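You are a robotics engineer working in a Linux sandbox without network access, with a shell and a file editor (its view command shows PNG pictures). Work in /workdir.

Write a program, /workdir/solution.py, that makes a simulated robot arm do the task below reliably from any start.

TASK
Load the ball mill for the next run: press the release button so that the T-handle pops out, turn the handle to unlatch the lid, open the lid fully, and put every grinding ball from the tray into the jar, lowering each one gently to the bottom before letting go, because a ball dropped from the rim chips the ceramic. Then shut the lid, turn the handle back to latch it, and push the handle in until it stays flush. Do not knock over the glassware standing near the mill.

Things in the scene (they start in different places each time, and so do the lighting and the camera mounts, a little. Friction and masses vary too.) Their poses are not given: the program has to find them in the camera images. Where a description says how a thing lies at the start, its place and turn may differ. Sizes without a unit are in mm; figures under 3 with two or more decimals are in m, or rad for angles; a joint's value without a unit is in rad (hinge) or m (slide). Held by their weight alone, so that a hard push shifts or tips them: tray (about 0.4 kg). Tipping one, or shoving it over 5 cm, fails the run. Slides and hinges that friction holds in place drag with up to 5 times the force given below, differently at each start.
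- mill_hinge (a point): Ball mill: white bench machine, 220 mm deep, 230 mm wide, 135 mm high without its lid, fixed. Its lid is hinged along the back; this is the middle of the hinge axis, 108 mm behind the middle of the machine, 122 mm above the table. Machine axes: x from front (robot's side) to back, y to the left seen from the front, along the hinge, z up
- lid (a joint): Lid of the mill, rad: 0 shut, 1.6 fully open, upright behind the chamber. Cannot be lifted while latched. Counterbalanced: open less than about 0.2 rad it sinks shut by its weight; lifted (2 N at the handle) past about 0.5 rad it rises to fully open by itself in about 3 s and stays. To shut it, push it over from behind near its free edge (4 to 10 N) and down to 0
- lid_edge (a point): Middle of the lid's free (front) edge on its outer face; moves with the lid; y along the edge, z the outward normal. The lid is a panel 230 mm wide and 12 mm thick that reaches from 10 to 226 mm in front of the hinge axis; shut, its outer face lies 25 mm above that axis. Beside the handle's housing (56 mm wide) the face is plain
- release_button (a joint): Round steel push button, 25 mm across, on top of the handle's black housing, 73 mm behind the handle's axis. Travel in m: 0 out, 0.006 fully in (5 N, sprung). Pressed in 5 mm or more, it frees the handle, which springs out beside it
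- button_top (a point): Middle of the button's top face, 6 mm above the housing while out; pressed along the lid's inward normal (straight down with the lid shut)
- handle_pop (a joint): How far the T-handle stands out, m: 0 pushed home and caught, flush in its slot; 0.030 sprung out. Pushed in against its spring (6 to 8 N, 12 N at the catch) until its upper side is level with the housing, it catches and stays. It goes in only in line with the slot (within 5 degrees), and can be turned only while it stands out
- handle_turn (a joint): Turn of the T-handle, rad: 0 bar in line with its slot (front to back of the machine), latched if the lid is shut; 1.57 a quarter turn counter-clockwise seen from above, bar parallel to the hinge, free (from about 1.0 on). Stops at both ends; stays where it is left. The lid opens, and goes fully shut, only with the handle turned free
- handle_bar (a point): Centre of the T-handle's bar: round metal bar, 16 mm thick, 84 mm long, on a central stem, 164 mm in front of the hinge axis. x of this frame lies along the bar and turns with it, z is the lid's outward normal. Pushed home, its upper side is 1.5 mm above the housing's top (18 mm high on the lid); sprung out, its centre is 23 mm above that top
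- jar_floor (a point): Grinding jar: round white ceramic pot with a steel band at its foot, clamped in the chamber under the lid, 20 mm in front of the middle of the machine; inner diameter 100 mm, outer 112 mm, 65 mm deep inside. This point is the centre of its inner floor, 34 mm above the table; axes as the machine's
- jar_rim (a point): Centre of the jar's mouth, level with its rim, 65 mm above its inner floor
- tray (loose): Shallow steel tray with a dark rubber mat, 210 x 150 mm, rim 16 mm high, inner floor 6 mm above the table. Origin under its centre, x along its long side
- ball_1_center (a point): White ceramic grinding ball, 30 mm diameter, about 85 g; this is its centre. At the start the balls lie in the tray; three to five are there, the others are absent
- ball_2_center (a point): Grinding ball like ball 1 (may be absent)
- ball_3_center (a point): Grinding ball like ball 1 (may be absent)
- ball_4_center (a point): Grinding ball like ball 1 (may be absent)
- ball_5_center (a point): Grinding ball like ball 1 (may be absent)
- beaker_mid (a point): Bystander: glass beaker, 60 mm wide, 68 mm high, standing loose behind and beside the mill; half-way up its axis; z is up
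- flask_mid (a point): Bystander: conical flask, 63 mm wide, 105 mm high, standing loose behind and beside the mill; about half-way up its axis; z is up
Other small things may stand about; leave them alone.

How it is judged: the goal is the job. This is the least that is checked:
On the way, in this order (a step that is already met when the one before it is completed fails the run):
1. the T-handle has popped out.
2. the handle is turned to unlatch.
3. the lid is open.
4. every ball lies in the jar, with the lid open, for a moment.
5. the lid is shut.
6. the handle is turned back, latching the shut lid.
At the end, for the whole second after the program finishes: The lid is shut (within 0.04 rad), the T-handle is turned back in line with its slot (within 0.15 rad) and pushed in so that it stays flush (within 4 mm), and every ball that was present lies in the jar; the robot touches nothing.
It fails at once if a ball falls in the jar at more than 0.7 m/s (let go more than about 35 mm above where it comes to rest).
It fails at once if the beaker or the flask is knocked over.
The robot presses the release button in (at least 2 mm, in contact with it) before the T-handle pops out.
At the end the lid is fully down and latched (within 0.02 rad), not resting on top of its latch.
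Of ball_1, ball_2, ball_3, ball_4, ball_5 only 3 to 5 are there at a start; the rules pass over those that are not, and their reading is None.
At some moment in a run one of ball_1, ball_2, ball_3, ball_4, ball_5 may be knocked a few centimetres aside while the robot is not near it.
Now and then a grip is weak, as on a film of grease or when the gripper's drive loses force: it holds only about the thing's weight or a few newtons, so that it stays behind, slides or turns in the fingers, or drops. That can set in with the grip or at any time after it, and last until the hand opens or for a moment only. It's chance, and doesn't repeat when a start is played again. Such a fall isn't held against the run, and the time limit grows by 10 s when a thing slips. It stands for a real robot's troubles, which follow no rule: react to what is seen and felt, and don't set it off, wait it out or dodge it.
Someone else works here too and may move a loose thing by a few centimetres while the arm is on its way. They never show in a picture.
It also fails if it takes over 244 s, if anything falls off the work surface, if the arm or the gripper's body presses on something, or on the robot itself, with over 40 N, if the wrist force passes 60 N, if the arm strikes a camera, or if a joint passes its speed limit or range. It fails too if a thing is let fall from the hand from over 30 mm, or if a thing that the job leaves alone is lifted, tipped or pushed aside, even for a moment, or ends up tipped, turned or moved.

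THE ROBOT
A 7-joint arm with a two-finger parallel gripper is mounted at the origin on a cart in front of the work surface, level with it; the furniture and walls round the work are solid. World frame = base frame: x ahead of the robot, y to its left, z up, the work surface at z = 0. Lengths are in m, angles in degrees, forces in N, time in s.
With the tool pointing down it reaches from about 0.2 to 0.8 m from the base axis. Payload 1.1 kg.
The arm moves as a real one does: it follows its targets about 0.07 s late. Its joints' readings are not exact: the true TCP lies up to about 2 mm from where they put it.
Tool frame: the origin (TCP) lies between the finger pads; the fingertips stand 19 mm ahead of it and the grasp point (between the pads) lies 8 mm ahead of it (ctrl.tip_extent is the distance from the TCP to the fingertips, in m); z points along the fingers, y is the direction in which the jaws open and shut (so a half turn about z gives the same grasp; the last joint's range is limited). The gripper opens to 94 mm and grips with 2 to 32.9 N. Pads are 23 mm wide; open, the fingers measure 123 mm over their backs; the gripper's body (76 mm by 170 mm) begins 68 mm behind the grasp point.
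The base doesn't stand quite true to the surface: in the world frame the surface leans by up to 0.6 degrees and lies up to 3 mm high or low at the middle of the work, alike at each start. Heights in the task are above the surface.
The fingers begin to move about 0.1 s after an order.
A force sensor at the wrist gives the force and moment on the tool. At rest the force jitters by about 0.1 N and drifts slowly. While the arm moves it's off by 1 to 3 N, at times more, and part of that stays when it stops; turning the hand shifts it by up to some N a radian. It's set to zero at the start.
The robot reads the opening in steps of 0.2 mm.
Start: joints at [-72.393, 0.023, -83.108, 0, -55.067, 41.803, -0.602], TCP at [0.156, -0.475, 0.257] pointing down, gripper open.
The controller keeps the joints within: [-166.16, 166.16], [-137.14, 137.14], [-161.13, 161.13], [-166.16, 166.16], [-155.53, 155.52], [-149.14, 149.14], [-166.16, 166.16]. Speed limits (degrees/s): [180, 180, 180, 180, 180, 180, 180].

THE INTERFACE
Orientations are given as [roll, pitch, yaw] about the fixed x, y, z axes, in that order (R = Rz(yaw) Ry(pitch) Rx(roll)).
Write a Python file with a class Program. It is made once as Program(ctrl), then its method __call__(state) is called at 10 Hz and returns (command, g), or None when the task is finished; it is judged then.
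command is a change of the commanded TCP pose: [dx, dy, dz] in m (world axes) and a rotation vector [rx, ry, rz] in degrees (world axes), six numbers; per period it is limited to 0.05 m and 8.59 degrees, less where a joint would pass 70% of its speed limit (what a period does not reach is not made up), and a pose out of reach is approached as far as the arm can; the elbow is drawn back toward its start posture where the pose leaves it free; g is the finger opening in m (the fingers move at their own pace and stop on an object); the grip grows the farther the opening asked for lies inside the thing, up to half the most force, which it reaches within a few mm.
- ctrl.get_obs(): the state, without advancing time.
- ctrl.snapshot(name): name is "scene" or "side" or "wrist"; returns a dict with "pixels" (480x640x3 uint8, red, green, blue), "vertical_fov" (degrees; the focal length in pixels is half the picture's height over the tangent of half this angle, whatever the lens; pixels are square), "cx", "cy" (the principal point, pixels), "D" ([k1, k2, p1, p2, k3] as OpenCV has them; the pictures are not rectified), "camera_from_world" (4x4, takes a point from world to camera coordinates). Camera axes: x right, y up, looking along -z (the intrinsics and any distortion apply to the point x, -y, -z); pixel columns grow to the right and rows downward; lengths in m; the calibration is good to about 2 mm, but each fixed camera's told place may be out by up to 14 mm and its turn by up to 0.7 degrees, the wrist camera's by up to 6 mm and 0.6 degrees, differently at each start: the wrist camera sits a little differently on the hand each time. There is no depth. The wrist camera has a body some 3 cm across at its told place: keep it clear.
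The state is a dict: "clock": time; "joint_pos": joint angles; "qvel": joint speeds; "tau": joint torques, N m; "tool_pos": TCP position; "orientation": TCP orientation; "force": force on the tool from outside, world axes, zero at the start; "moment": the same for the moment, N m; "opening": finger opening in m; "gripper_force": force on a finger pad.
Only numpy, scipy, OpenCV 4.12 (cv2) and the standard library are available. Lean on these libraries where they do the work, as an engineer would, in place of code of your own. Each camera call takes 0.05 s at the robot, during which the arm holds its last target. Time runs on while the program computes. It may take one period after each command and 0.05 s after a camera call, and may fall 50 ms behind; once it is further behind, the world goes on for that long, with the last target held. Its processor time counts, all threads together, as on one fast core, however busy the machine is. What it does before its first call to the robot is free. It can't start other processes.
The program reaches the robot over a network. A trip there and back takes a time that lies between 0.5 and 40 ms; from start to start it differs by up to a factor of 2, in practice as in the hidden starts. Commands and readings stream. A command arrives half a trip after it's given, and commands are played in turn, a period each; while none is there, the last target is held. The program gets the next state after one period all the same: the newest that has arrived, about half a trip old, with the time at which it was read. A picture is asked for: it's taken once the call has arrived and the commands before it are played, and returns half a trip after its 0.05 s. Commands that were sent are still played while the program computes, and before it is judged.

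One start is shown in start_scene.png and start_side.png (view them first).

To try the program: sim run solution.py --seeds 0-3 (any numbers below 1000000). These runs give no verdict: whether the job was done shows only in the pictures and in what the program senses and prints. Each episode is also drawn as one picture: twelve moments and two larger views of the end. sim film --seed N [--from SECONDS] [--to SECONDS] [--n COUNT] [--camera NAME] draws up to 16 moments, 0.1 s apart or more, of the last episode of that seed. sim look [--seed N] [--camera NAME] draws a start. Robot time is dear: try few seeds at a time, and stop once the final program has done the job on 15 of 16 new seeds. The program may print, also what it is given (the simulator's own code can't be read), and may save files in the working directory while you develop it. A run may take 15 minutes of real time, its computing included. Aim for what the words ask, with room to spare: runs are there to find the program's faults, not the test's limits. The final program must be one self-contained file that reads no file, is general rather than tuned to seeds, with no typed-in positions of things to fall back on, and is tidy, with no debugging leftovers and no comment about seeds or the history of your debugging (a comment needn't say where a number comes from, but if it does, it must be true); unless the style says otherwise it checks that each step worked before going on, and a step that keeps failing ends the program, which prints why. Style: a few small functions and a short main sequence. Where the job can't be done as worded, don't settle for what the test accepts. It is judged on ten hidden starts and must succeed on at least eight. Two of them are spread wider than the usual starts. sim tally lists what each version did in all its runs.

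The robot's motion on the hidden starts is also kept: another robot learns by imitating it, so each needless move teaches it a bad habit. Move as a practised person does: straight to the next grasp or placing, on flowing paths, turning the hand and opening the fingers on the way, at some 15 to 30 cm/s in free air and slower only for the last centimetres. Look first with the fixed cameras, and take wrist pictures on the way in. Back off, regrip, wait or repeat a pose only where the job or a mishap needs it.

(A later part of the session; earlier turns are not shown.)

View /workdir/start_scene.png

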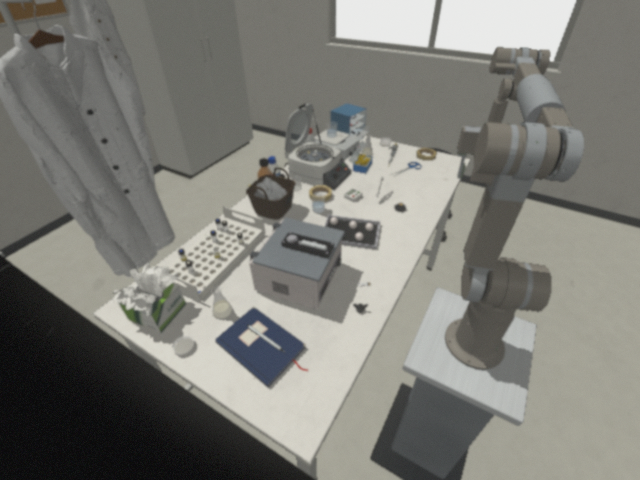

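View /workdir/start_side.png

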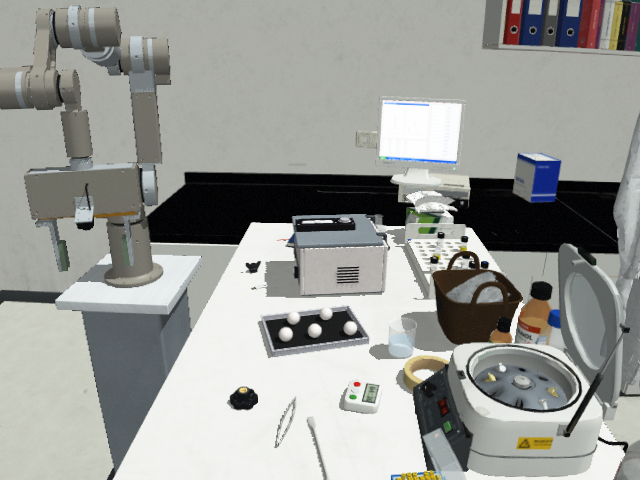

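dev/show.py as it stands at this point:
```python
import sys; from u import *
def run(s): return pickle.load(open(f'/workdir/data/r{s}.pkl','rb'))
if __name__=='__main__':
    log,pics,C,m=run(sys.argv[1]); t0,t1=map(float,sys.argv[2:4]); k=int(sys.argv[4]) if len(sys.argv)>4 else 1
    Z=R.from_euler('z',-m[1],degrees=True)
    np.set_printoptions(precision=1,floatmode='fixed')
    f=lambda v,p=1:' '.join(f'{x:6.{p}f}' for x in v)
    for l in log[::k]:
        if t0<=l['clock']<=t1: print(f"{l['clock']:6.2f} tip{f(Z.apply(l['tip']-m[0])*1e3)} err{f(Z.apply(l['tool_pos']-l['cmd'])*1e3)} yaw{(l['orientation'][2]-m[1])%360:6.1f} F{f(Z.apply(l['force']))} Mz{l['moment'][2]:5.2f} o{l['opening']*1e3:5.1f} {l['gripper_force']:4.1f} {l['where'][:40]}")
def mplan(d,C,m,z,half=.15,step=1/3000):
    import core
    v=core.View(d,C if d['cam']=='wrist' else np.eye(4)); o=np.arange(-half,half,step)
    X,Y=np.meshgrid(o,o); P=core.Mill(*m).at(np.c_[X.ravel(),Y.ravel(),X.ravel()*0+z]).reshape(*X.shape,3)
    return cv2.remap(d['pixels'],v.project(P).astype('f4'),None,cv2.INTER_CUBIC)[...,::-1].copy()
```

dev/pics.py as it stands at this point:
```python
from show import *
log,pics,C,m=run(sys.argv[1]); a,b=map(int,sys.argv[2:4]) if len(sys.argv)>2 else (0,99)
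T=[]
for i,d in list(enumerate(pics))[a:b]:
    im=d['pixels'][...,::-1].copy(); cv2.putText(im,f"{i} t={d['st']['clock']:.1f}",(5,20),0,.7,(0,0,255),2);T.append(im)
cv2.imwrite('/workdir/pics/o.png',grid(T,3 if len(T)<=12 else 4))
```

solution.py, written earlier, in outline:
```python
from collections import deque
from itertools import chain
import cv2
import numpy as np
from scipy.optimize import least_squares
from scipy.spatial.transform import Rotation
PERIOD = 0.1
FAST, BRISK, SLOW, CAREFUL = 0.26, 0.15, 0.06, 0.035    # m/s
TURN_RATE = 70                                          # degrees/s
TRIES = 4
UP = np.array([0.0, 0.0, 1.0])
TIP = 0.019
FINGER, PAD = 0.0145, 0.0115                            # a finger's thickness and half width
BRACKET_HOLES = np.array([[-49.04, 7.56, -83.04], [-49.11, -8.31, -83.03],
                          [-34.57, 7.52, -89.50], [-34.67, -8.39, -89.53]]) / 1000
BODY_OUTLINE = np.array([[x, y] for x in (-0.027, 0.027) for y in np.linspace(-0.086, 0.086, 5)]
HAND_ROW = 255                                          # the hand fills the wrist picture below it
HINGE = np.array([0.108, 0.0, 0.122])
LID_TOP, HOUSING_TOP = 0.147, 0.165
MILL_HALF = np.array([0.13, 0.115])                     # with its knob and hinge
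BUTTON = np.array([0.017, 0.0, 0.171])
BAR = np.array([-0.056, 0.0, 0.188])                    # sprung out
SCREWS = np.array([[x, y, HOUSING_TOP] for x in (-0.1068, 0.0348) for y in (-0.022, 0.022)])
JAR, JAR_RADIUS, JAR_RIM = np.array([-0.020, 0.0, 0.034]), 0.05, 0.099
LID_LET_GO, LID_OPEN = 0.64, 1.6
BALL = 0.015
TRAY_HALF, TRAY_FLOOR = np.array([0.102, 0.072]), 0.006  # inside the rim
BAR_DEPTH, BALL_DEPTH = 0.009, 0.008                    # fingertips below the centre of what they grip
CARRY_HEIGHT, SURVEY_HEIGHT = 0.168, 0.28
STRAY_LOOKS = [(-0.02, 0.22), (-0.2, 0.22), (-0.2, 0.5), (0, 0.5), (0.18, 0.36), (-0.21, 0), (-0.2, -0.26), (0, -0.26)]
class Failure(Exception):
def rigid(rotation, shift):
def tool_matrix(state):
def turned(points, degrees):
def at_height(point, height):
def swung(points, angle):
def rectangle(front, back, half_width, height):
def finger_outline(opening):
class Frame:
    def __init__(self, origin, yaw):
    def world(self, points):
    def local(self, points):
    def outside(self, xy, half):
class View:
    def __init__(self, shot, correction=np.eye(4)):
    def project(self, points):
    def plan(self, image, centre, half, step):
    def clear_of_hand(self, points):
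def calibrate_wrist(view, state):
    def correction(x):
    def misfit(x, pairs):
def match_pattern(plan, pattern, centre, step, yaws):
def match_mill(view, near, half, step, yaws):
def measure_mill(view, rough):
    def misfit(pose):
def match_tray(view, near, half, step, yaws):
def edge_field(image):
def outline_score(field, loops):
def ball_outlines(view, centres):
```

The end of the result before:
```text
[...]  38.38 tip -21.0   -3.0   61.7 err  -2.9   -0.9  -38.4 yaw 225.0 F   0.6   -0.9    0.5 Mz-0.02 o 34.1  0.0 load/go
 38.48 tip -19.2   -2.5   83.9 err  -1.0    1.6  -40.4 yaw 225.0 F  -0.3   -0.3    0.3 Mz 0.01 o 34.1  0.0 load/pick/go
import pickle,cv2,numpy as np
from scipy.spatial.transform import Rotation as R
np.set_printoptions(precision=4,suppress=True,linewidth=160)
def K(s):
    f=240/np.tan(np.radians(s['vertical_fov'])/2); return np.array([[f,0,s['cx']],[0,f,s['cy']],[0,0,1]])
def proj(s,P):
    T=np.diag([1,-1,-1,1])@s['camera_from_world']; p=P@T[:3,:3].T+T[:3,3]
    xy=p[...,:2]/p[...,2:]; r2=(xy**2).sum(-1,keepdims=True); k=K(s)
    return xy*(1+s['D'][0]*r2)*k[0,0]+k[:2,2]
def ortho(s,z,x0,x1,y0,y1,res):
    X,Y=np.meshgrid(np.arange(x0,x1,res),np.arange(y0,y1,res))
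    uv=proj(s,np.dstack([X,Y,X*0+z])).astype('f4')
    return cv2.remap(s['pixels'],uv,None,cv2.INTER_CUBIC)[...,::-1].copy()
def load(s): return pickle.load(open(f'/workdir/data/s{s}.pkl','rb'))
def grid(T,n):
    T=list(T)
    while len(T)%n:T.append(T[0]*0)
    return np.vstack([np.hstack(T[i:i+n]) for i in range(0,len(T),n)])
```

```bash
cd /workdir/dev; cat > t7.py <<'E'
import sys; sys.path.insert(0,'..')
from show import *
import solution as S
log,pics,C,m=run(10); T=[]
for i in (4,10,13,15,16):
    v=S.View(pics[i],C); im=v.plan(v.rgb.astype('f4'),np.array([.495,-.252,.016]),.15,.0005).clip(0,255).astype('u1')[...,::-1].copy()
    f=S.Frame([.488,-.252,0],15); P=f.world(S.rectangle(-.105,.105,.075,0))[:,:2]
    cv2.polylines(im,[((P-[.495,-.252])/.0005+300).round().astype(int)],True,(0,0,255),1); T.append(im)
cv2.imwrite('../pics/o.png',grid(T,3))
E
python3 t7.py
```

View /workdir/pics/o.png

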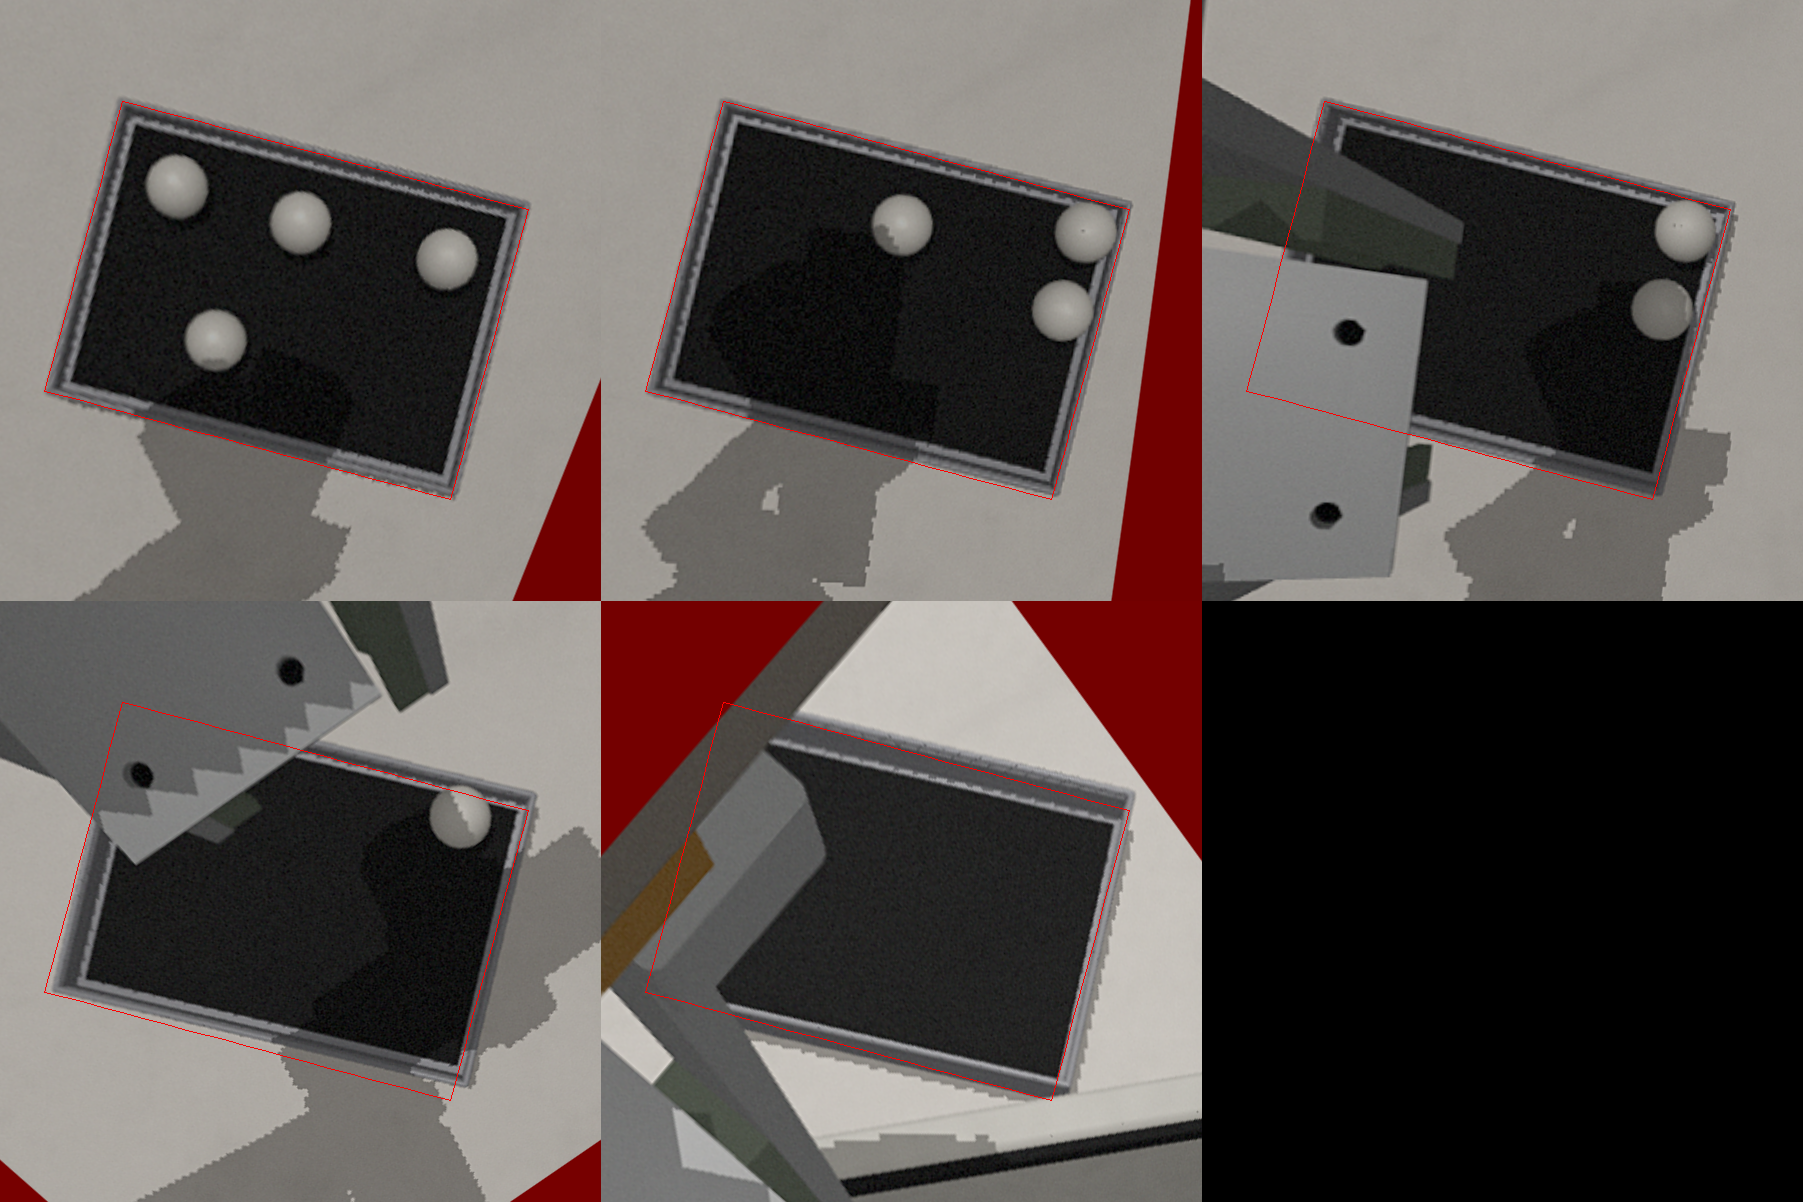

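```bash
cd /workdir/dev; python3 pics.py 11 9 19; cd ../pics; python3 -c "
import cv2,numpy as np
cv2.imwrite('g.png',np.vstack([cv2.imread(f'film_30_{s}.png')[675:] for s in (8,9,11)]))"
```

View /workdir/pics/o.png

View /workdir/pics/g.png

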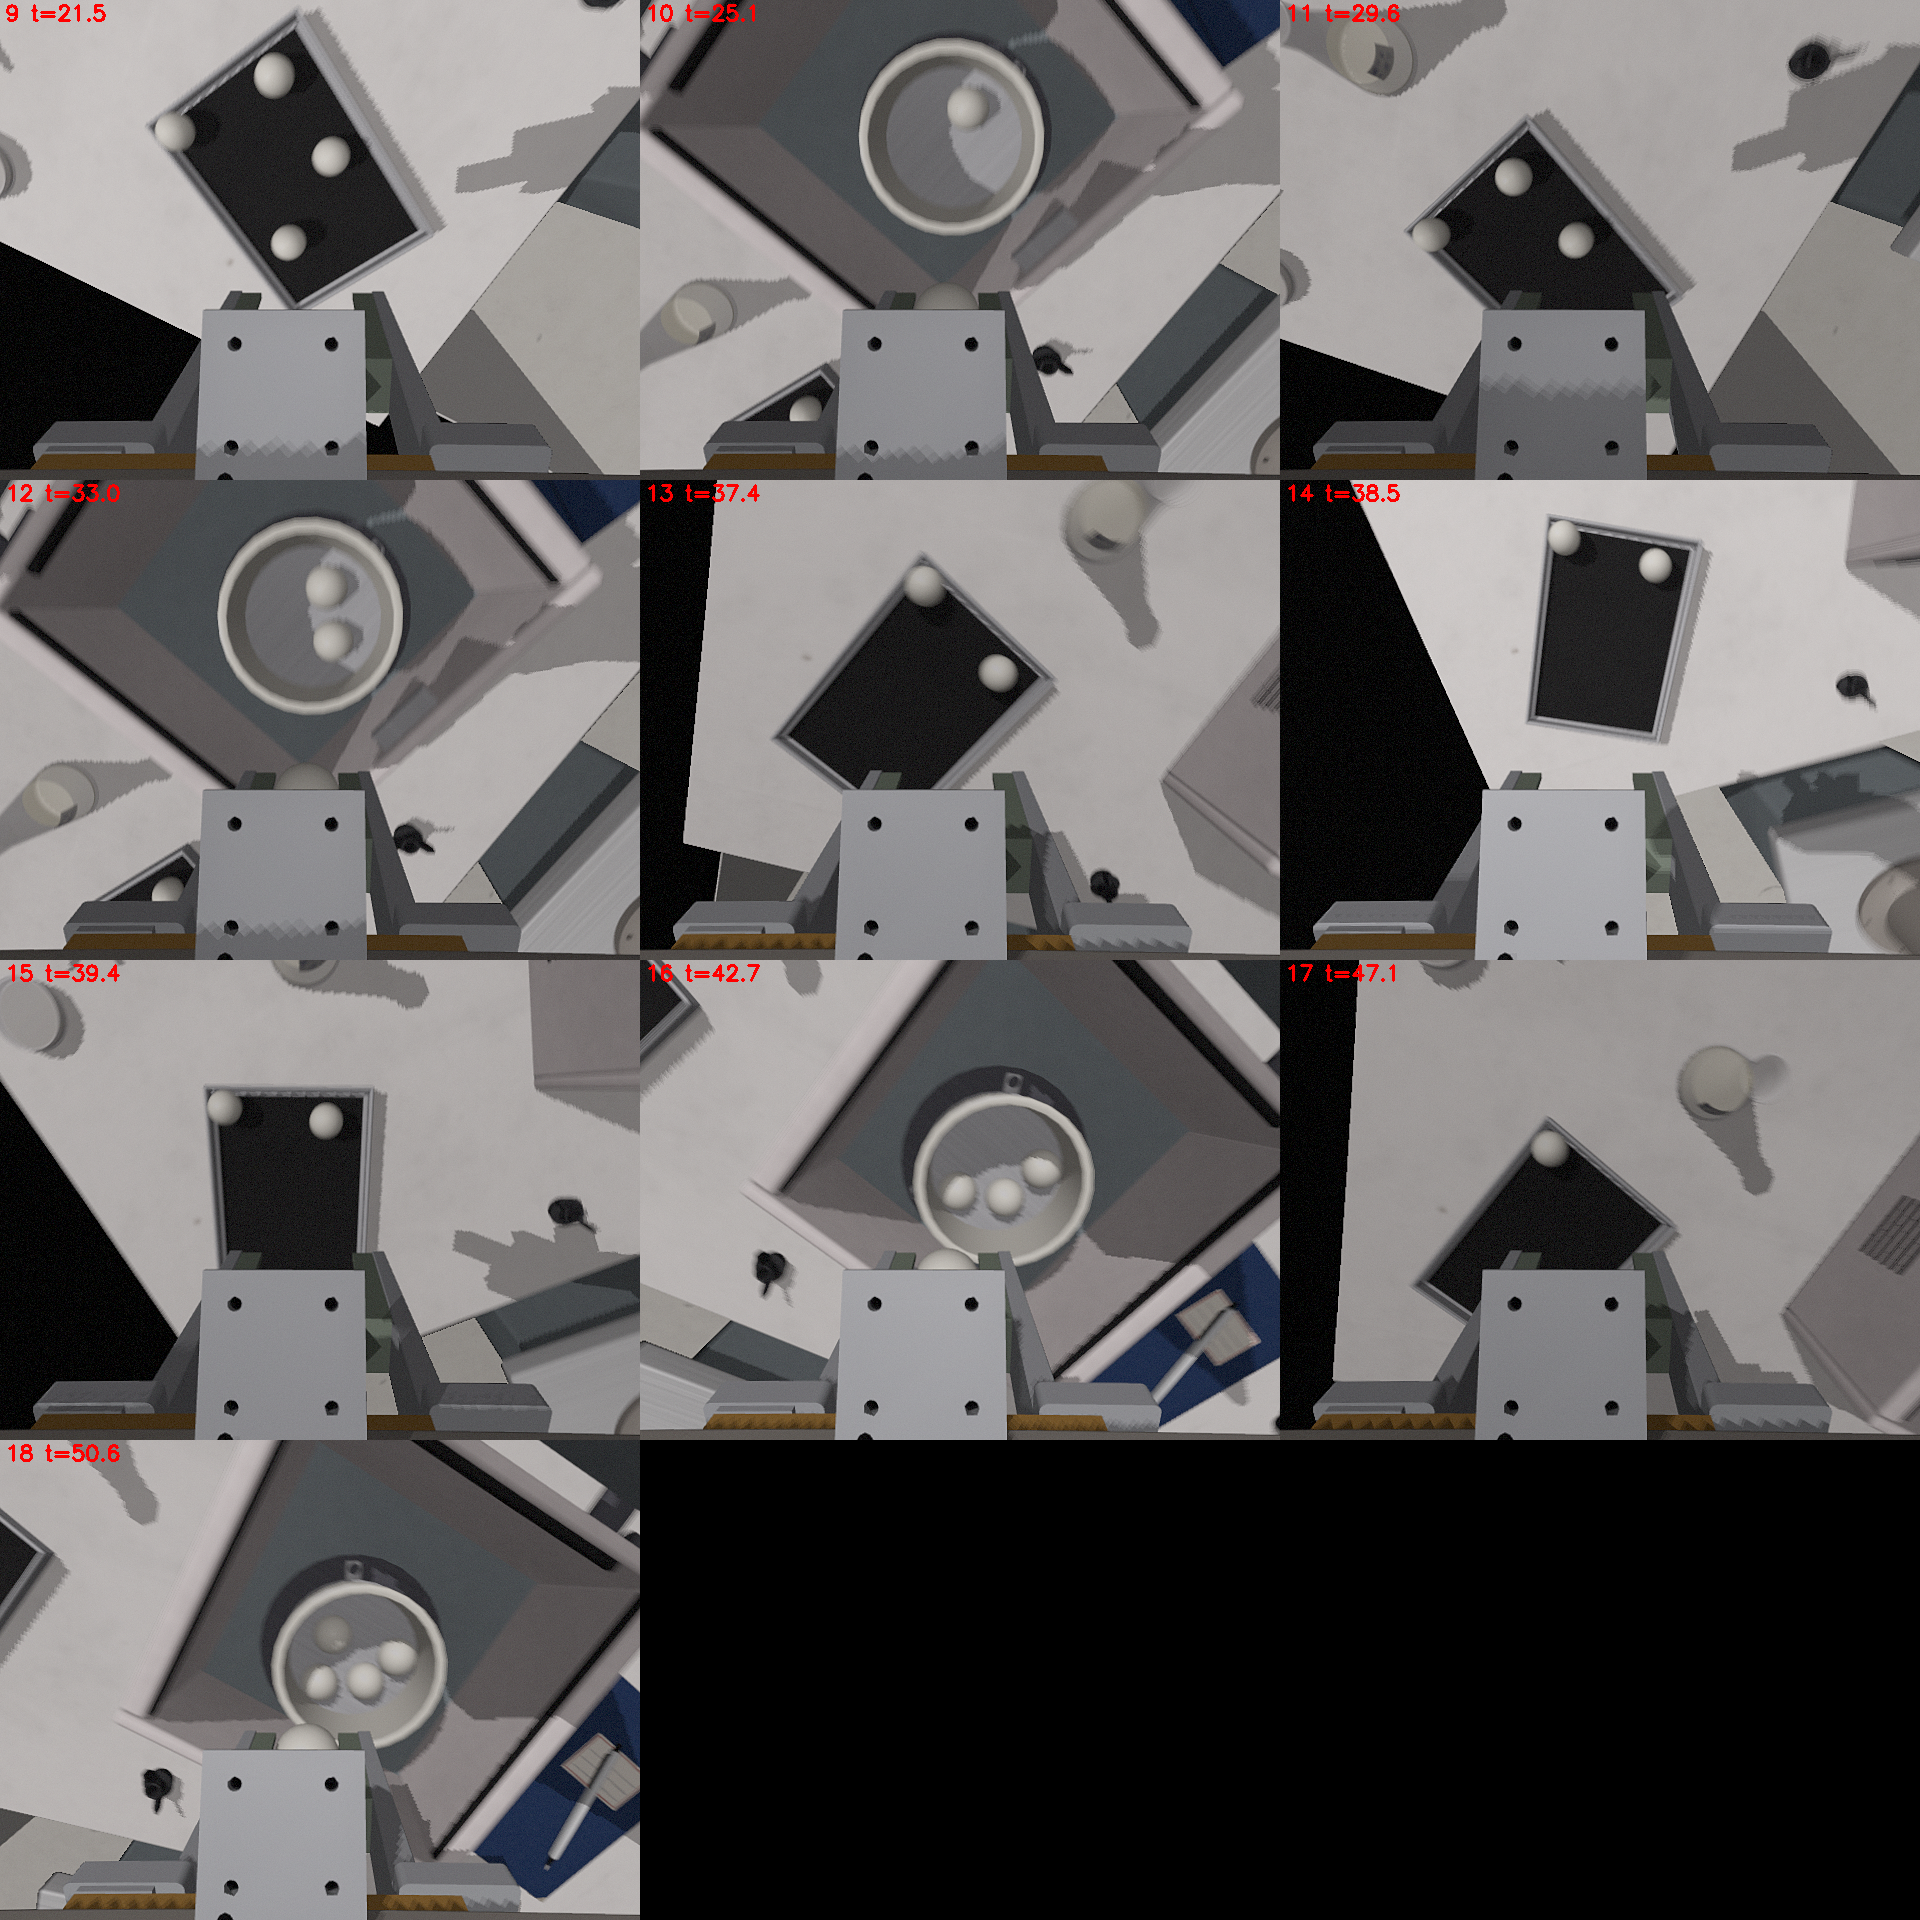

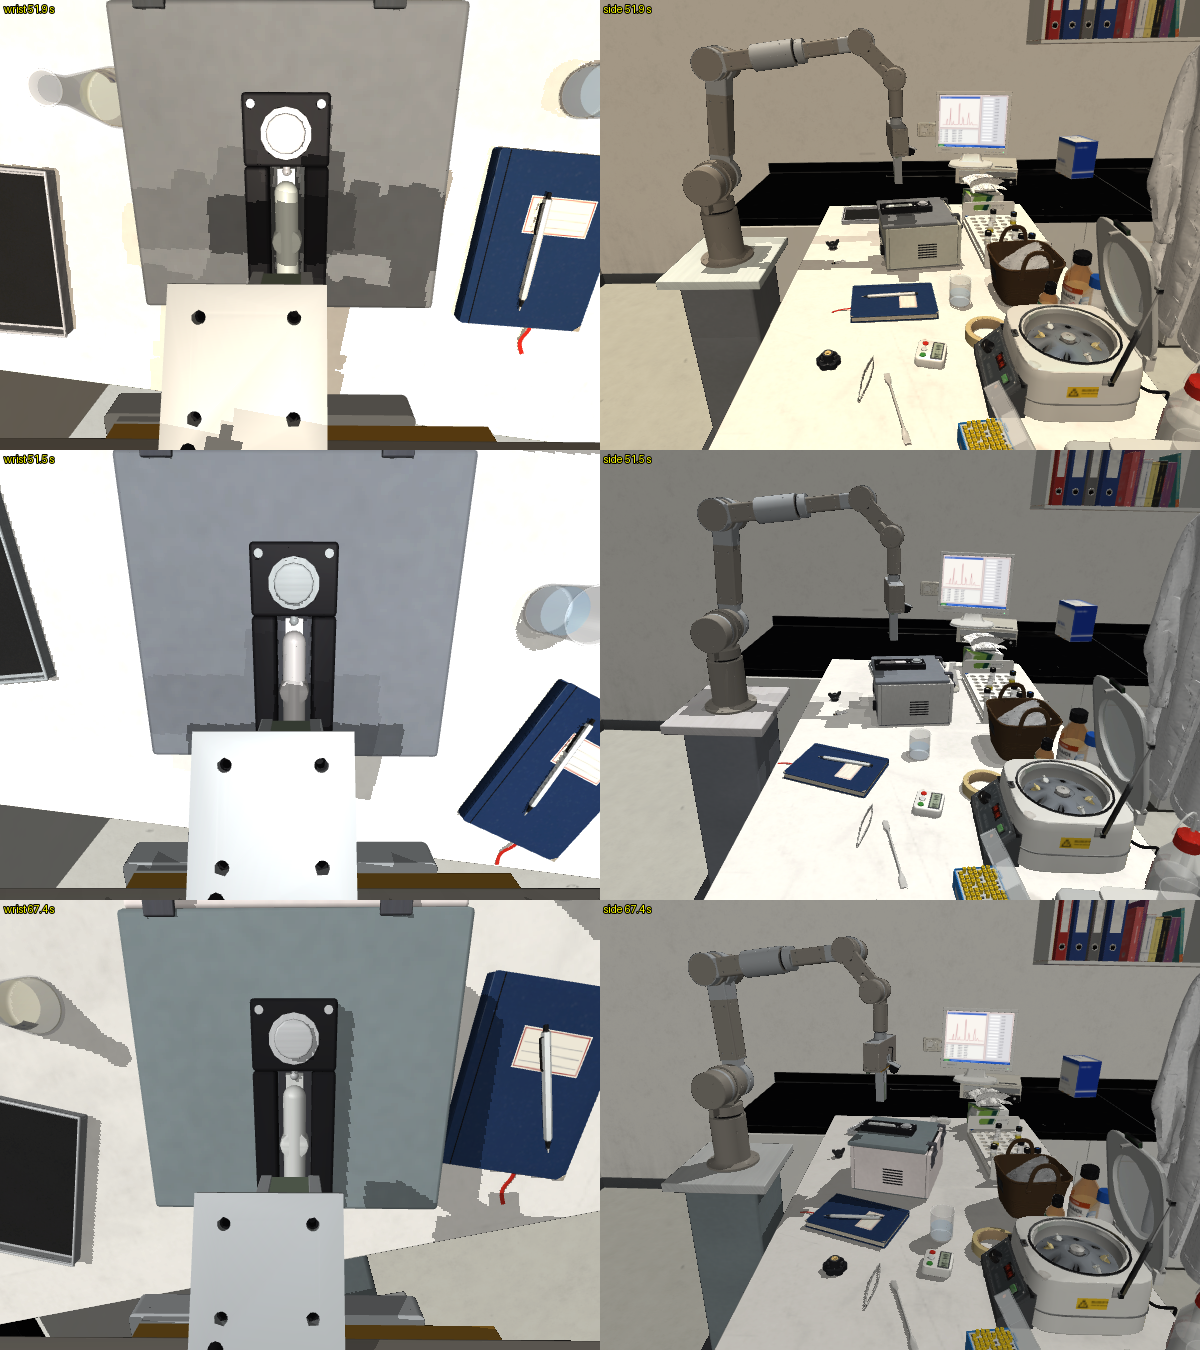

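```bash
cd /workdir/dev; cat > t8.py <<'E'
import sys; sys.path.insert(0,'..')
from show import *
import solution as S
def cands(view,centre,half):
    step=.001
    edges = S.edge_field(view.plan(view.log, centre, half + S.BALL, step))
    ring = np.add.outer(1j * np.arange(-20, 21), np.arange(-20, 21))
    ring = np.exp(2j * np.angle(ring) - ((abs(ring) - 16) / 2) ** 2)
    ring /= abs(ring).sum()
    votes = cv2.filter2D(edges[..., 0], -1, ring.real) + cv2.filter2D(edges[..., 1], -1, ring.imag)
    rows, columns = np.nonzero((votes == cv2.dilate(votes, np.ones((11, 11)))) & (votes > 0.15))
    field = S.edge_field(view.log)
    nudges = np.mgrid[-4:5, -4:5, 0:1].reshape(3, -1).T * 0.0006
    out=[]
    for i in np.argsort(-votes[rows, columns])[:12]:
        trials = centre + np.r_[np.array([columns[i], rows[i]]) - len(votes) // 2, 0] * step + nudges
        sc = S.outline_score(field, S.ball_outlines(view, trials))
        b=trials[sc.argmax()]
        if sc.max()>.3: out.append(((b[:2]*1e3).round().astype(int).tolist(),round(float(votes[rows[i],columns[i]]),2),round(float(sc.max()),2),int(S.is_white(view,b))))
    return out
for s in map(int,sys.argv[1:]):
    log,pics,C,m=run(s); M=S.Frame(*m)
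    for i,p in enumerate(pics):
        if p['cam']!='wrist' or i<4: continue
        v=S.View(p,C); t=p['st']['tool_pos']
        if M.outside(t[:2],S.MILL_HALF)<0:
            print(s,i,'jar',[(np.round((M.local(np.r_[np.array(a)/1e3,0])-S.JAR)[:2]*1e3).astype(int).tolist(),b,c,d) for a,b,c,d in cands(v,M.world(S.JAR+S.BALL*S.UP),.04)])
        else:
            print(s,i,'tray',cands(v,np.r_[v.eye[:2],M.origin[2]+.021],.25))
E
python3 t8.py 11 10 9 8 7 6 5
```

```text
11 4 tray [([379, 296], 0.93, 0.99, 1), ([439, 256], 0.9, 0.99, 1), ([434, 338], 0.9, 0.99, 1), ([494, 306], 0.87, 0.99, 1), ([507, 226], 0.87, 0.99, 1), ([330, 59], 0.83, 0.91, 0), ([242, 210], 0.48, 0.59, 1), ([284, 425], 0.39, 0.45, 1), ([296, 452], 0.39, 0.43, 1), ([236, 180], 0.39, 0.54, 0), ([279, 408], 0.39, 0.44, 1), ([359, 278], 0.36, 0.47, 0)]
11 5 tray [([433, 337], 0.89, 0.99, 1), ([494, 306], 0.89, 0.99, 1), ([379, 295], 0.88, 0.99, 1), ([439, 256], 0.83, 0.99, 1), ([507, 226], 0.81, 0.99, 1), ([333, 60], 0.78, 0.8, 0), ([204, 92], 0.38, 0.32, 1), ([182, 317], 0.35, 0.42, 1), ([242, 196], 0.35, 0.33, 0), ([307, 484], 0.34, 0.47, 0), ([357, 277], 0.33, 0.43, 0)]
11 8 jar [([-40, 19], 0.35, 0.38, 1), ([9, -39], 0.31, 0.33, 1), ([-34, -8], 0.28, 0.31, 1)]
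11 9 tray [([439, 259], 0.93, 0.99, 1), ([433, 341], 0.93, 0.99, 1), ([507, 229], 0.89, 0.98, 1), ([559, 306], 0.48, 0.59, 1), ([245, 484], 0.47, 0.4, 0), ([540, 290], 0.47, 0.53, 0), ([443, 404], 0.32, 0.36, 1), ([363, 281], 0.32, 0.36, 0), ([291, 412], 0.31, 0.35, 1), ([471, 483], 0.29, 0.39, 0)]
11 10 jar [([8, -26], 0.57, 0.52, 1), ([-41, 19], 0.33, 0.32, 1), ([-34, -7], 0.3, 0.31, 1)]
11 11 tray [([440, 259], 0.94, 0.99, 1), ([507, 228], 0.91, 0.99, 1), ([332, 59], 0.72, 0.74, 0), ([559, 304], 0.44, 0.53, 1), ([617, 185], 0.4, 0.41, 1), ([285, 410], 0.38, 0.47, 1), ([541, 286], 0.37, 0.41, 0), ([685, 187], 0.35, 0.31, 1), ([362, 317], 0.32, 0.36, 1), ([675, 187], 0.32, 0.35, 1)]
11 12 jar [([-21, -4], 0.58, 0.57, 1), ([8, -26], 0.57, 0.52, 1), ([-41, 19], 0.35, 0.34, 1)]
11 13 tray [([510, 227], 0.93, 0.98, 1), ([338, 60], 0.66, 0.8, 0), ([563, 306], 0.63, 0.67, 1), ([576, 126], 0.37, 0.31, 1), ([546, 289], 0.36, 0.45, 0), ([348, 150], 0.33, 0.34, 1), ([410, 368], 0.31, 0.39, 0), ([401, 264], 0.31, 0.35, 0), ([360, 157], 0.31, 0.45, 1)]
11 14 tray [([507, 224], 0.92, 0.99, 1), ([328, 58], 0.75, 0.83, 0), ([555, 300], 0.59, 0.77, 1), ([224, 192], 0.38, 0.34, 1), ([541, 288], 0.37, 0.44, 0), ([329, 422], 0.32, 0.42, 1), ([408, 367], 0.31, 0.36, 0)]
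11 15 tray [([509, 224], 0.9, 0.99, 1), ([338, 57], 0.75, 0.81, 0), ([562, 300], 0.62, 0.65, 1), ([378, 478], 0.39, 0.34, 0), ([573, 122], 0.39, 0.36, 1), ([546, 283], 0.36, 0.42, 0)]
11 16 jar [([21, -32], 0.65, 0.68, 1), ([-32, 3], 0.58, 0.7, 1), ([-12, -27], 0.56, 0.6, 1), ([-5, -17], 0.5, 0.47, 1), ([-30, 9], 0.41, 0.53, 1)]
11 17 tray [([558, 303], 0.69, 0.86, 1), ([579, 127], 0.39, 0.41, 1), ([417, 372], 0.33, 0.37, 0), ([421, 321], 0.33, 0.36, 1), ([425, 167], 0.32, 0.47, 1), ([404, 348], 0.32, 0.43, 0), ([451, 203], 0.31, 0.37, 1), ([639, 175], 0.31, 0.38, 1), ([459, 304], 0.3, 0.4, 1), ([409, 162], 0.3, 0.35, 1)]
11 18 jar [([15, -34], 0.61, 0.7, 1), ([-33, 3], 0.61, 0.73, 1), ([-14, -27], 0.56, 0.67, 1), ([5, 13], 0.36, 0.37, 1), ([6, 19], 0.32, 0.39, 1), ([-19, 29], 0.3, 0.35, 1), ([37, -16], 0.29, 0.31, 1), ([-13, -59], 0.26, 0.31, 1)]
10 4 tray [([434, -308], 0.9, 0.99, 1), ([453, -232], 0.88, 0.99, 1), ([495, -291], 0.87, 0.99, 1), ([568, -272], 0.86, 0.99, 1), ([333, 47], 0.49, 0.64, 0), ([318, -317], 0.39, 0.49, 1), ([538, 5], 0.38, 0.31, 1), ([466, 17], 0.35, 0.43, 1), ([427, 16], 0.35, 0.37, 1), ([386, -89], 0.31, 0.39, 1), ([506, -202], 0.31, 0.46, 0)]
10 5 tray [([454, -231], 0.91, 0.99, 1), ([569, -271], 0.87, 0.99, 1), ([435, -307], 0.87, 0.99, 1), ([496, -289], 0.87, 0.99, 1), ([414, -512], 0.54, 0.5, 1), ([403, -507], 0.54, 0.49, 1), ([409, -492], 0.4, 0.38, 0), ([393, -229], 0.38, 0.48, 0), ([473, -207], 0.38, 0.46, 0), ([422, -496], 0.37, 0.42, 0), ([419, -332], 0.33, 0.42, 0), ([388, -78], 0.33, 0.4, 1)]
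10 8 jar []
10 9 tray [([497, -289], 0.88, 0.99, 1), ([575, -247], 0.7, 0.94, 1), ([362, -189], 0.36, 0.34, 1), ([589, -286], 0.35, 0.47, 1), ([449, -85], 0.32, 0.42, 1), ([334, -170], 0.32, 0.39, 1), ([433, -50], 0.31, 0.35, 1), ([433, -151], 0.3, 0.34, 1), ([469, -200], 0.3, 0.37, 0), ([458, -71], 0.3, 0.34, 1), ([399, -224], 0.3, 0.37, 0)]
10 10 tray [([495, -290], 0.84, 0.99, 1), ([574, -248], 0.67, 0.92, 1), ([586, -285], 0.64, 0.84, 1), ([402, -509], 0.58, 0.63, 1), ([413, -517], 0.54, 0.46, 1), ([605, -500], 0.46, 0.47, 1), ([609, -482], 0.45, 0.44, 1), ([610, -472], 0.45, 0.48, 0), ([603, -465], 0.38, 0.5, 1), ([408, -491], 0.37, 0.36, 0), ([421, -496], 0.37, 0.4, 0)]
10 11 tray [([496, -289], 0.87, 0.99, 1), ([574, -247], 0.76, 0.94, 1), ([587, -287], 0.63, 0.75, 1), ([412, -512], 0.51, 0.46, 1), ([407, -506], 0.5, 0.52, 1), ([424, -497], 0.4, 0.41, 0), ([410, -493], 0.33, 0.32, 0), ([470, -210], 0.32, 0.4, 0)]
10 12 jar [([7, -25], 0.67, 0.91, 1)]
10 13 tray [([575, -248], 0.75, 0.97, 1), ([587, -286], 0.62, 0.77, 1), ([610, -475], 0.48, 0.48, 0), ([478, -162], 0.39, 0.36, 1), ([415, -489], 0.38, 0.5, 0), ([594, -173], 0.35, 0.43, 1), ([441, -250], 0.33, 0.37, 1), ([460, -282], 0.33, 0.32, 1), ([432, -330], 0.33, 0.45, 0), ([466, -311], 0.32, 0.45, 0), ([473, -310], 0.32, 0.38, 0)]
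10 14 jar [([-22, 4], 0.65, 0.89, 1), ([7, -27], 0.62, 0.91, 1)]
10 15 tray [([575, -292], 0.68, 0.9, 1), ([610, -478], 0.45, 0.57, 0), ([640, -481], 0.4, 0.37, 1), ([605, -203], 0.37, 0.32, 1), ([551, -366], 0.37, 0.36, 1), ([522, -361], 0.33, 0.41, 1), ([731, -429], 0.32, 0.43, 1), ([531, -395], 0.32, 0.39, 1), ([563, -189], 0.31, 0.4, 0), ([761, -410], 0.3, 0.44, 1)]
10 16 jar [([-5, 4], 0.61, 0.88, 1), ([-13, -33], 0.53, 0.8, 1), ([-34, -10], 0.5, 0.77, 1), ([-14, 45], 0.3, 0.3, 1), ([37, -4], 0.27, 0.3, 1)]
9 4 tray [([476, 312], 0.84, 0.99, 1), ([494, 395], 0.83, 0.99, 1), ([553, 399], 0.82, 0.99, 1), ([723, 167], 0.4, 0.43, 1), ([441, 85], 0.36, 0.47, 1), ([312, 155], 0.33, 0.43, 1), ([329, 367], 0.33, 0.36, 1), ([299, 214], 0.32, 0.34, 1), ([394, 218], 0.32, 0.39, 1)]
9 5 tray [([552, 397], 0.87, 0.99, 1), ([493, 393], 0.86, 0.99, 1), ([475, 311], 0.82, 0.99, 1), ([442, 84], 0.35, 0.44, 1), ([428, 326], 0.35, 0.41, 1), ([409, 279], 0.32, 0.36, 1), ([322, 321], 0.31, 0.33, 1), ([449, 452], 0.31, 0.36, 1), ([443, 388], 0.3, 0.35, 1), ([553, 453], 0.3, 0.32, 1)]
9 8 jar []
9 9 tray [([492, 395], 0.86, 0.99, 1), ([551, 398], 0.86, 0.99, 1), ([353, 391], 0.32, 0.34, 1), ([423, 317], 0.3, 0.35, 1), ([549, 455], 0.3, 0.31, 1), ([444, 390], 0.29, 0.33, 1), ([400, 391], 0.28, 0.3, 1), ([466, 437], 0.28, 0.36, 1)]
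9 10 jar [([17, -7], 0.57, 0.72, 1)]
9 11 tray [([552, 400], 0.83, 0.99, 1), ([398, 376], 0.33, 0.35, 1), ([408, 390], 0.32, 0.33, 1), ([513, 218], 0.31, 0.36, 1), ([488, 366], 0.3, 0.33, 0), ([450, 395], 0.29, 0.32, 1)]
9 12 jar [([31, -7], 0.52, 0.66, 1), ([5, 13], 0.49, 0.69, 1)]
8 4 tray [([360, 312], 0.91, 0.99, 1), ([384, 376], 0.9, 0.99, 1), ([424, 312], 0.84, 0.99, 1), ([332, 60], 0.57, 0.89, 0), ([240, 437], 0.47, 0.53, 1), ([256, 235], 0.37, 0.47, 0), ([239, 469], 0.36, 0.44, 0), ([347, 394], 0.34, 0.41, 0), ([268, 189], 0.31, 0.32, 1)]
8 5 tray [([384, 376], 0.87, 0.99, 1), ([361, 311], 0.85, 0.99, 1), ([424, 312], 0.84, 0.99, 1), ([332, 62], 0.57, 0.84, 0), ([224, 259], 0.34, 0.36, 0), ([272, 230], 0.31, 0.32, 1), ([271, 456], 0.31, 0.33, 1)]
8 8 jar [([-10, 24], 0.45, 0.44, 1), ([-6, -4], 0.35, 0.46, 1)]
8 9 tray [([384, 376], 0.9, 0.99, 1), ([455, 383], 0.89, 0.99, 1), ([356, 293], 0.38, 0.42, 0), ([307, 275], 0.36, 0.33, 1), ([243, 462], 0.35, 0.41, 0), ([209, 254], 0.34, 0.47, 1), ([272, 269], 0.34, 0.39, 0), ([239, 258], 0.33, 0.37, 1), ([494, 108], 0.32, 0.31, 1), ([503, 403], 0.32, 0.34, 0)]
8 10 jar [([20, -8], 0.53, 0.82, 1), ([-10, 25], 0.42, 0.45, 1), ([0, -30], 0.34, 0.36, 1), ([-8, -1], 0.34, 0.42, 1)]
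8 11 tray [([456, 382], 0.89, 0.99, 1), ([513, 307], 0.44, 0.46, 0), ([494, 109], 0.4, 0.32, 1), ([345, 181], 0.36, 0.48, 1), ([493, 325], 0.35, 0.36, 0), ([392, 224], 0.34, 0.4, 0), ([367, 201], 0.34, 0.39, 1), ([422, 249], 0.33, 0.33, 0)]
8 12 jar [([32, -10], 0.6, 0.81, 1), ([8, 10], 0.51, 0.7, 1), ([-9, 35], 0.39, 0.44, 1), ([13, -34], 0.38, 0.43, 1), ([26, 16], 0.35, 0.36, 1), ([-15, -55], 0.19, 0.35, 1)]
7 4 jar [([55, 7], 0.38, 0.5, 1), ([-46, 7], 0.37, 0.38, 1), ([15, -19], 0.35, 0.43, 0), ([18, 32], 0.33, 0.38, 0), ([-55, 31], 0.3, 0.34, 0), ([-34, 6], 0.26, 0.33, 1), ([-2, 5], 0.26, 0.35, 1), ([15, 4], 0.26, 0.33, 1), ([47, -21], 0.25, 0.33, 0)]
7 5 tray [([476, -308], 0.86, 0.99, 1), ([607, -318], 0.84, 0.99, 1), ([541, -316], 0.82, 0.99, 1), ([583, -252], 0.78, 0.99, 1), ([608, -477], 0.45, 0.49, 0), ([609, -485], 0.44, 0.48, 1), ([607, -465], 0.42, 0.48, 1), ([409, -495], 0.4, 0.39, 0), ([449, -327], 0.38, 0.5, 0), ([404, -507], 0.38, 0.55, 0), ([604, -503], 0.38, 0.53, 1), ([305, -244], 0.38, 0.32, 0)]
7 6 tray [([477, -307], 0.87, 0.99, 1), ([542, -316], 0.86, 0.99, 1), ([583, -252], 0.85, 0.99, 1), ([608, -318], 0.84, 0.99, 1), ([404, -512], 0.52, 0.44, 1), ([414, -516], 0.48, 0.48, 1), ([605, -503], 0.48, 0.49, 1), ([609, -477], 0.45, 0.47, 0), ([609, -484], 0.43, 0.44, 1), ([410, -495], 0.39, 0.43, 0), ([621, -344], 0.39, 0.46, 0)]
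7 9 jar [([-18, 28], 0.32, 0.32, 1), ([4, -20], 0.29, 0.38, 1), ([17, -43], 0.25, 0.31, 1), ([-33, -48], 0.21, 0.36, 1)]
7 10 tray [([543, -317], 0.87, 0.99, 1), ([609, -319], 0.85, 0.99, 1), ([585, -254], 0.81, 0.99, 1), ([611, -479], 0.45, 0.48, 0), ([610, -488], 0.43, 0.48, 1), ([412, -505], 0.4, 0.4, 0), ([607, -502], 0.38, 0.47, 1), ([759, -410], 0.36, 0.34, 1), ([512, -385], 0.36, 0.35, 0), ([626, -343], 0.35, 0.44, 0), ([640, -484], 0.35, 0.41, 1), ([551, -230], 0.34, 0.45, 0)]
7 11 jar [([19, 5], 0.54, 0.84, 1), ([-21, 25], 0.35, 0.35, 1), ([17, -32], 0.31, 0.31, 1), ([9, -22], 0.26, 0.34, 1), ([-26, -50], 0.19, 0.31, 1)]
7 12 tray [([584, -251], 0.85, 0.99, 1), ([608, -316], 0.85, 0.99, 1), ([611, -195], 0.51, 0.52, 1), ([587, -47], 0.37, 0.35, 1), ([641, -149], 0.36, 0.41, 1), ([626, -340], 0.35, 0.48, 0), ([634, -150], 0.35, 0.39, 1), ([622, -153], 0.34, 0.38, 1), ([434, -217], 0.34, 0.34, 1), ([629, -118], 0.34, 0.38, 1), ([359, -112], 0.34, 0.33, 1), ([631, -238], 0.33, 0.37, 0)]
7 13 jar [([31, 11], 0.59, 0.74, 1), ([-15, 27], 0.38, 0.5, 1)]
7 14 jar [([31, 12], 0.56, 0.67, 1), ([-16, 31], 0.43, 0.6, 1), ([-14, -39], 0.32, 0.3, 1)]
7 15 tray [([607, -317], 0.82, 0.99, 1), ([611, -465], 0.46, 0.52, 1), ([639, -481], 0.44, 0.55, 1), ([607, -503], 0.43, 0.46, 1), ([610, -477], 0.43, 0.48, 0), ([411, -495], 0.39, 0.44, 0), ([587, -198], 0.39, 0.46, 1), ([426, -502], 0.37, 0.39, 0), ([580, -198], 0.37, 0.39, 1)]
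7 16 jar [([-4, 30], 0.67, 0.86, 1), ([31, 9], 0.61, 0.81, 1), ([2, -12], 0.53, 0.71, 1), ([-1, 1], 0.34, 0.32, 1), ([16, -35], 0.29, 0.37, 1), ([38, -16], 0.29, 0.33, 1), ([2, -39], 0.24, 0.37, 1), ([-46, 29], 0.21, 0.34, 1)]
6 4 tray [([436, 347], 0.86, 0.99, 1), ([399, 295], 0.86, 0.99, 1), ([548, 276], 0.83, 0.99, 1), ([512, 347], 0.83, 0.99, 1), ([473, 276], 0.83, 0.99, 1), ([333, 62], 0.8, 0.86, 0), ([603, 109], 0.36, 0.33, 0), ([508, 31], 0.35, 0.39, 1), ([390, 264], 0.35, 0.38, 0), ([399, 372], 0.34, 0.38, 0)]
6 5 tray [([398, 294], 0.86, 0.99, 1), ([512, 347], 0.83, 0.99, 1), ([437, 347], 0.82, 0.99, 1), ([473, 277], 0.8, 0.99, 1), ([548, 276], 0.74, 0.79, 1), ([333, 63], 0.69, 0.85, 0), ([243, 428], 0.41, 0.41, 1), ([390, 266], 0.36, 0.43, 0), ([536, 364], 0.35, 0.32, 0), ([396, 375], 0.32, 0.37, 0), ([275, 456], 0.31, 0.34, 1)]
6 8 jar []
6 9 tray [([437, 346], 0.87, 0.99, 1), ([512, 346], 0.84, 0.99, 1), ([473, 276], 0.84, 0.99, 1), ([548, 276], 0.82, 0.99, 1), ([334, 66], 0.39, 0.78, 0), ([394, 271], 0.35, 0.39, 0), ([390, 235], 0.34, 0.38, 1), ([372, 233], 0.31, 0.38, 1), ([557, 359], 0.31, 0.34, 0), ([403, 374], 0.31, 0.37, 0), ([279, 457], 0.3, 0.33, 1)]
6 10 jar [([-26, -20], 0.68, 0.83, 1)]
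6 11 jar [([1, -34], 0.39, 0.37, 1), ([-26, -20], 0.35, 0.53, 1), ([-1, 34], 0.3, 0.31, 1), ([-33, 4], 0.28, 0.31, 1)]
6 12 jar [([-26, -21], 0.53, 0.76, 1), ([1, -35], 0.31, 0.31, 1)]
6 13 tray [([548, 276], 0.84, 0.99, 1), ([472, 276], 0.82, 0.99, 1), ([512, 347], 0.82, 0.99, 1), ([333, 61], 0.78, 0.88, 0), ([231, 277], 0.39, 0.31, 0), ([514, 29], 0.35, 0.49, 1), ([309, 325], 0.33, 0.38, 1), ([559, 361], 0.31, 0.44, 0), ([354, 359], 0.31, 0.37, 1)]
6 14 tray [([473, 276], 0.85, 0.99, 1), ([548, 275], 0.83, 0.99, 1), ([402, 352], 0.82, 0.93, 1), ([512, 346], 0.81, 0.99, 1), ([405, 138], 0.32, 0.37, 1), ([391, 265], 0.31, 0.38, 0), ([560, 361], 0.31, 0.37, 0), ([279, 456], 0.3, 0.32, 1)]
6 15 jar [([-26, -21], 0.66, 0.8, 1)]
6 16 tray [([407, 365], 0.89, 0.99, 1), ([512, 348], 0.83, 0.99, 1), ([334, 64], 0.67, 0.61, 0), ([547, 277], 0.44, 0.61, 1), ([542, 277], 0.44, 0.51, 1), ([272, 264], 0.31, 0.35, 1), ([500, 117], 0.31, 0.33, 1), ([244, 215], 0.3, 0.36, 0)]
6 17 jar [([8, -9], 0.73, 0.95, 1), ([-26, -19], 0.66, 0.84, 1), ([-1, -34], 0.26, 0.31, 1)]
6 18 tray [([512, 347], 0.85, 0.99, 1), ([548, 275], 0.85, 0.99, 1), ([408, 359], 0.4, 0.37, 0), ([458, 225], 0.31, 0.4, 1), ([439, 182], 0.31, 0.33, 1), ([403, 375], 0.3, 0.35, 0), ([661, 313], 0.29, 0.33, 1), ([654, 289], 0.29, 0.33, 1), ([562, 361], 0.29, 0.39, 0), ([501, 117], 0.28, 0.3, 1)]
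6 19 jar [([0, 10], 0.72, 0.92, 1), ([-18, -29], 0.69, 0.83, 1), ([18, -25], 0.68, 0.88, 1)]
6 20 jar [([19, -25], 0.64, 0.86, 1), ([27, 19], 0.55, 0.77, 1), ([-26, -20], 0.54, 0.72, 1), ([-6, 34], 0.38, 0.34, 1), ([-4, -34], 0.35, 0.38, 1), ([-29, 18], 0.35, 0.31, 1), ([38, -6], 0.23, 0.33, 1)]
6 21 tray [([548, 275], 0.84, 0.99, 1), ([612, 5], 0.44, 0.44, 1), ([407, 369], 0.44, 0.47, 0), ([674, 324], 0.42, 0.41, 1), ([558, -14], 0.4, 0.37, 1), ([416, 364], 0.39, 0.46, 0), ([476, 261], 0.37, 0.47, 0)]
6 22 jar [([-26, -19], 0.61, 0.77, 1), ([-10, 6], 0.61, 0.82, 1), ([22, -25], 0.6, 0.84, 1), ([26, 20], 0.51, 0.71, 1), ([-1, 34], 0.34, 0.4, 1), ([-14, 32], 0.3, 0.38, 1), ([-1, -35], 0.3, 0.36, 1), ([-45, 32], 0.25, 0.37, 1), ([37, -5], 0.23, 0.31, 1)]
6 23 jar [([-21, -25], 0.63, 0.75, 1), ([27, 20], 0.55, 0.78, 1), ([22, -25], 0.54, 0.75, 1), ([-30, 3], 0.51, 0.72, 1), ([-16, 30], 0.32, 0.32, 1), ([0, 35], 0.26, 0.33, 1)]
5 4 tray [([544, 180], 0.82, 0.99, 1), ([501, 255], 0.81, 0.99, 1), ([481, 180], 0.8, 0.99, 1), ([335, 58], 0.78, 0.91, 0), ([629, 67], 0.4, 0.35, 1), ([619, 100], 0.37, 0.34, 1), ([317, 88], 0.36, 0.4, 0), ([496, 4], 0.33, 0.39, 1), ([395, 165], 0.32, 0.4, 0), ([522, 26], 0.32, 0.34, 1), ([507, 29], 0.32, 0.39, 1), ([489, -39], 0.31, 0.43, 1)]
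5 5 tray [([481, 180], 0.85, 0.99, 1), ([544, 181], 0.85, 0.99, 1), ([501, 254], 0.79, 0.99, 1), ([484, -4], 0.39, 0.52, 1), ([607, -17], 0.36, 0.43, 1), ([362, -14], 0.35, 0.51, 1), ([555, 271], 0.31, 0.35, 0), ([619, -22], 0.31, 0.43, 1)]
5 8 jar [([6, -26], 0.34, 0.35, 1), ([-12, 4], 0.29, 0.31, 1), ([-22, -2], 0.28, 0.3, 1), ([-29, 26], 0.27, 0.32, 1)]
5 9 tray [([501, 254], 0.86, 0.99, 1), ([544, 181], 0.83, 0.99, 1), ([377, 34], 0.35, 0.42, 1), ([454, 92], 0.35, 0.36, 1), ([444, 1], 0.33, 0.36, 1), ([400, 274], 0.33, 0.41, 0), ([396, 277], 0.32, 0.38, 0), ([507, 119], 0.3, 0.32, 1), ([566, 163], 0.3, 0.35, 0)]
5 10 jar [([19, 5], 0.6, 0.76, 1), ([-20, -8], 0.36, 0.38, 1), ([14, -31], 0.26, 0.34, 1), ([-38, -51], 0.24, 0.31, 1)]
5 11 tray [([544, 180], 0.86, 0.99, 1), ([563, -53], 0.58, 0.67, 1), ([555, 31], 0.39, 0.41, 1), ([754, -7], 0.38, 0.34, 1), ([494, 36], 0.37, 0.36, 1), ([720, 15], 0.36, 0.37, 1), ([544, 2], 0.35, 0.39, 1), ([534, -31], 0.34, 0.36, 1), ([446, 157], 0.34, 0.38, 1), ([400, 266], 0.33, 0.37, 0), ([596, 204], 0.33, 0.33, 1), ([555, 131], 0.33, 0.37, 1)]
5 12 jar [([8, -7], 0.63, 0.9, 1), ([33, 12], 0.54, 0.68, 1), ([1, 34], 0.5, 0.41, 1), ([-39, 29], 0.29, 0.32, 1)]
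```

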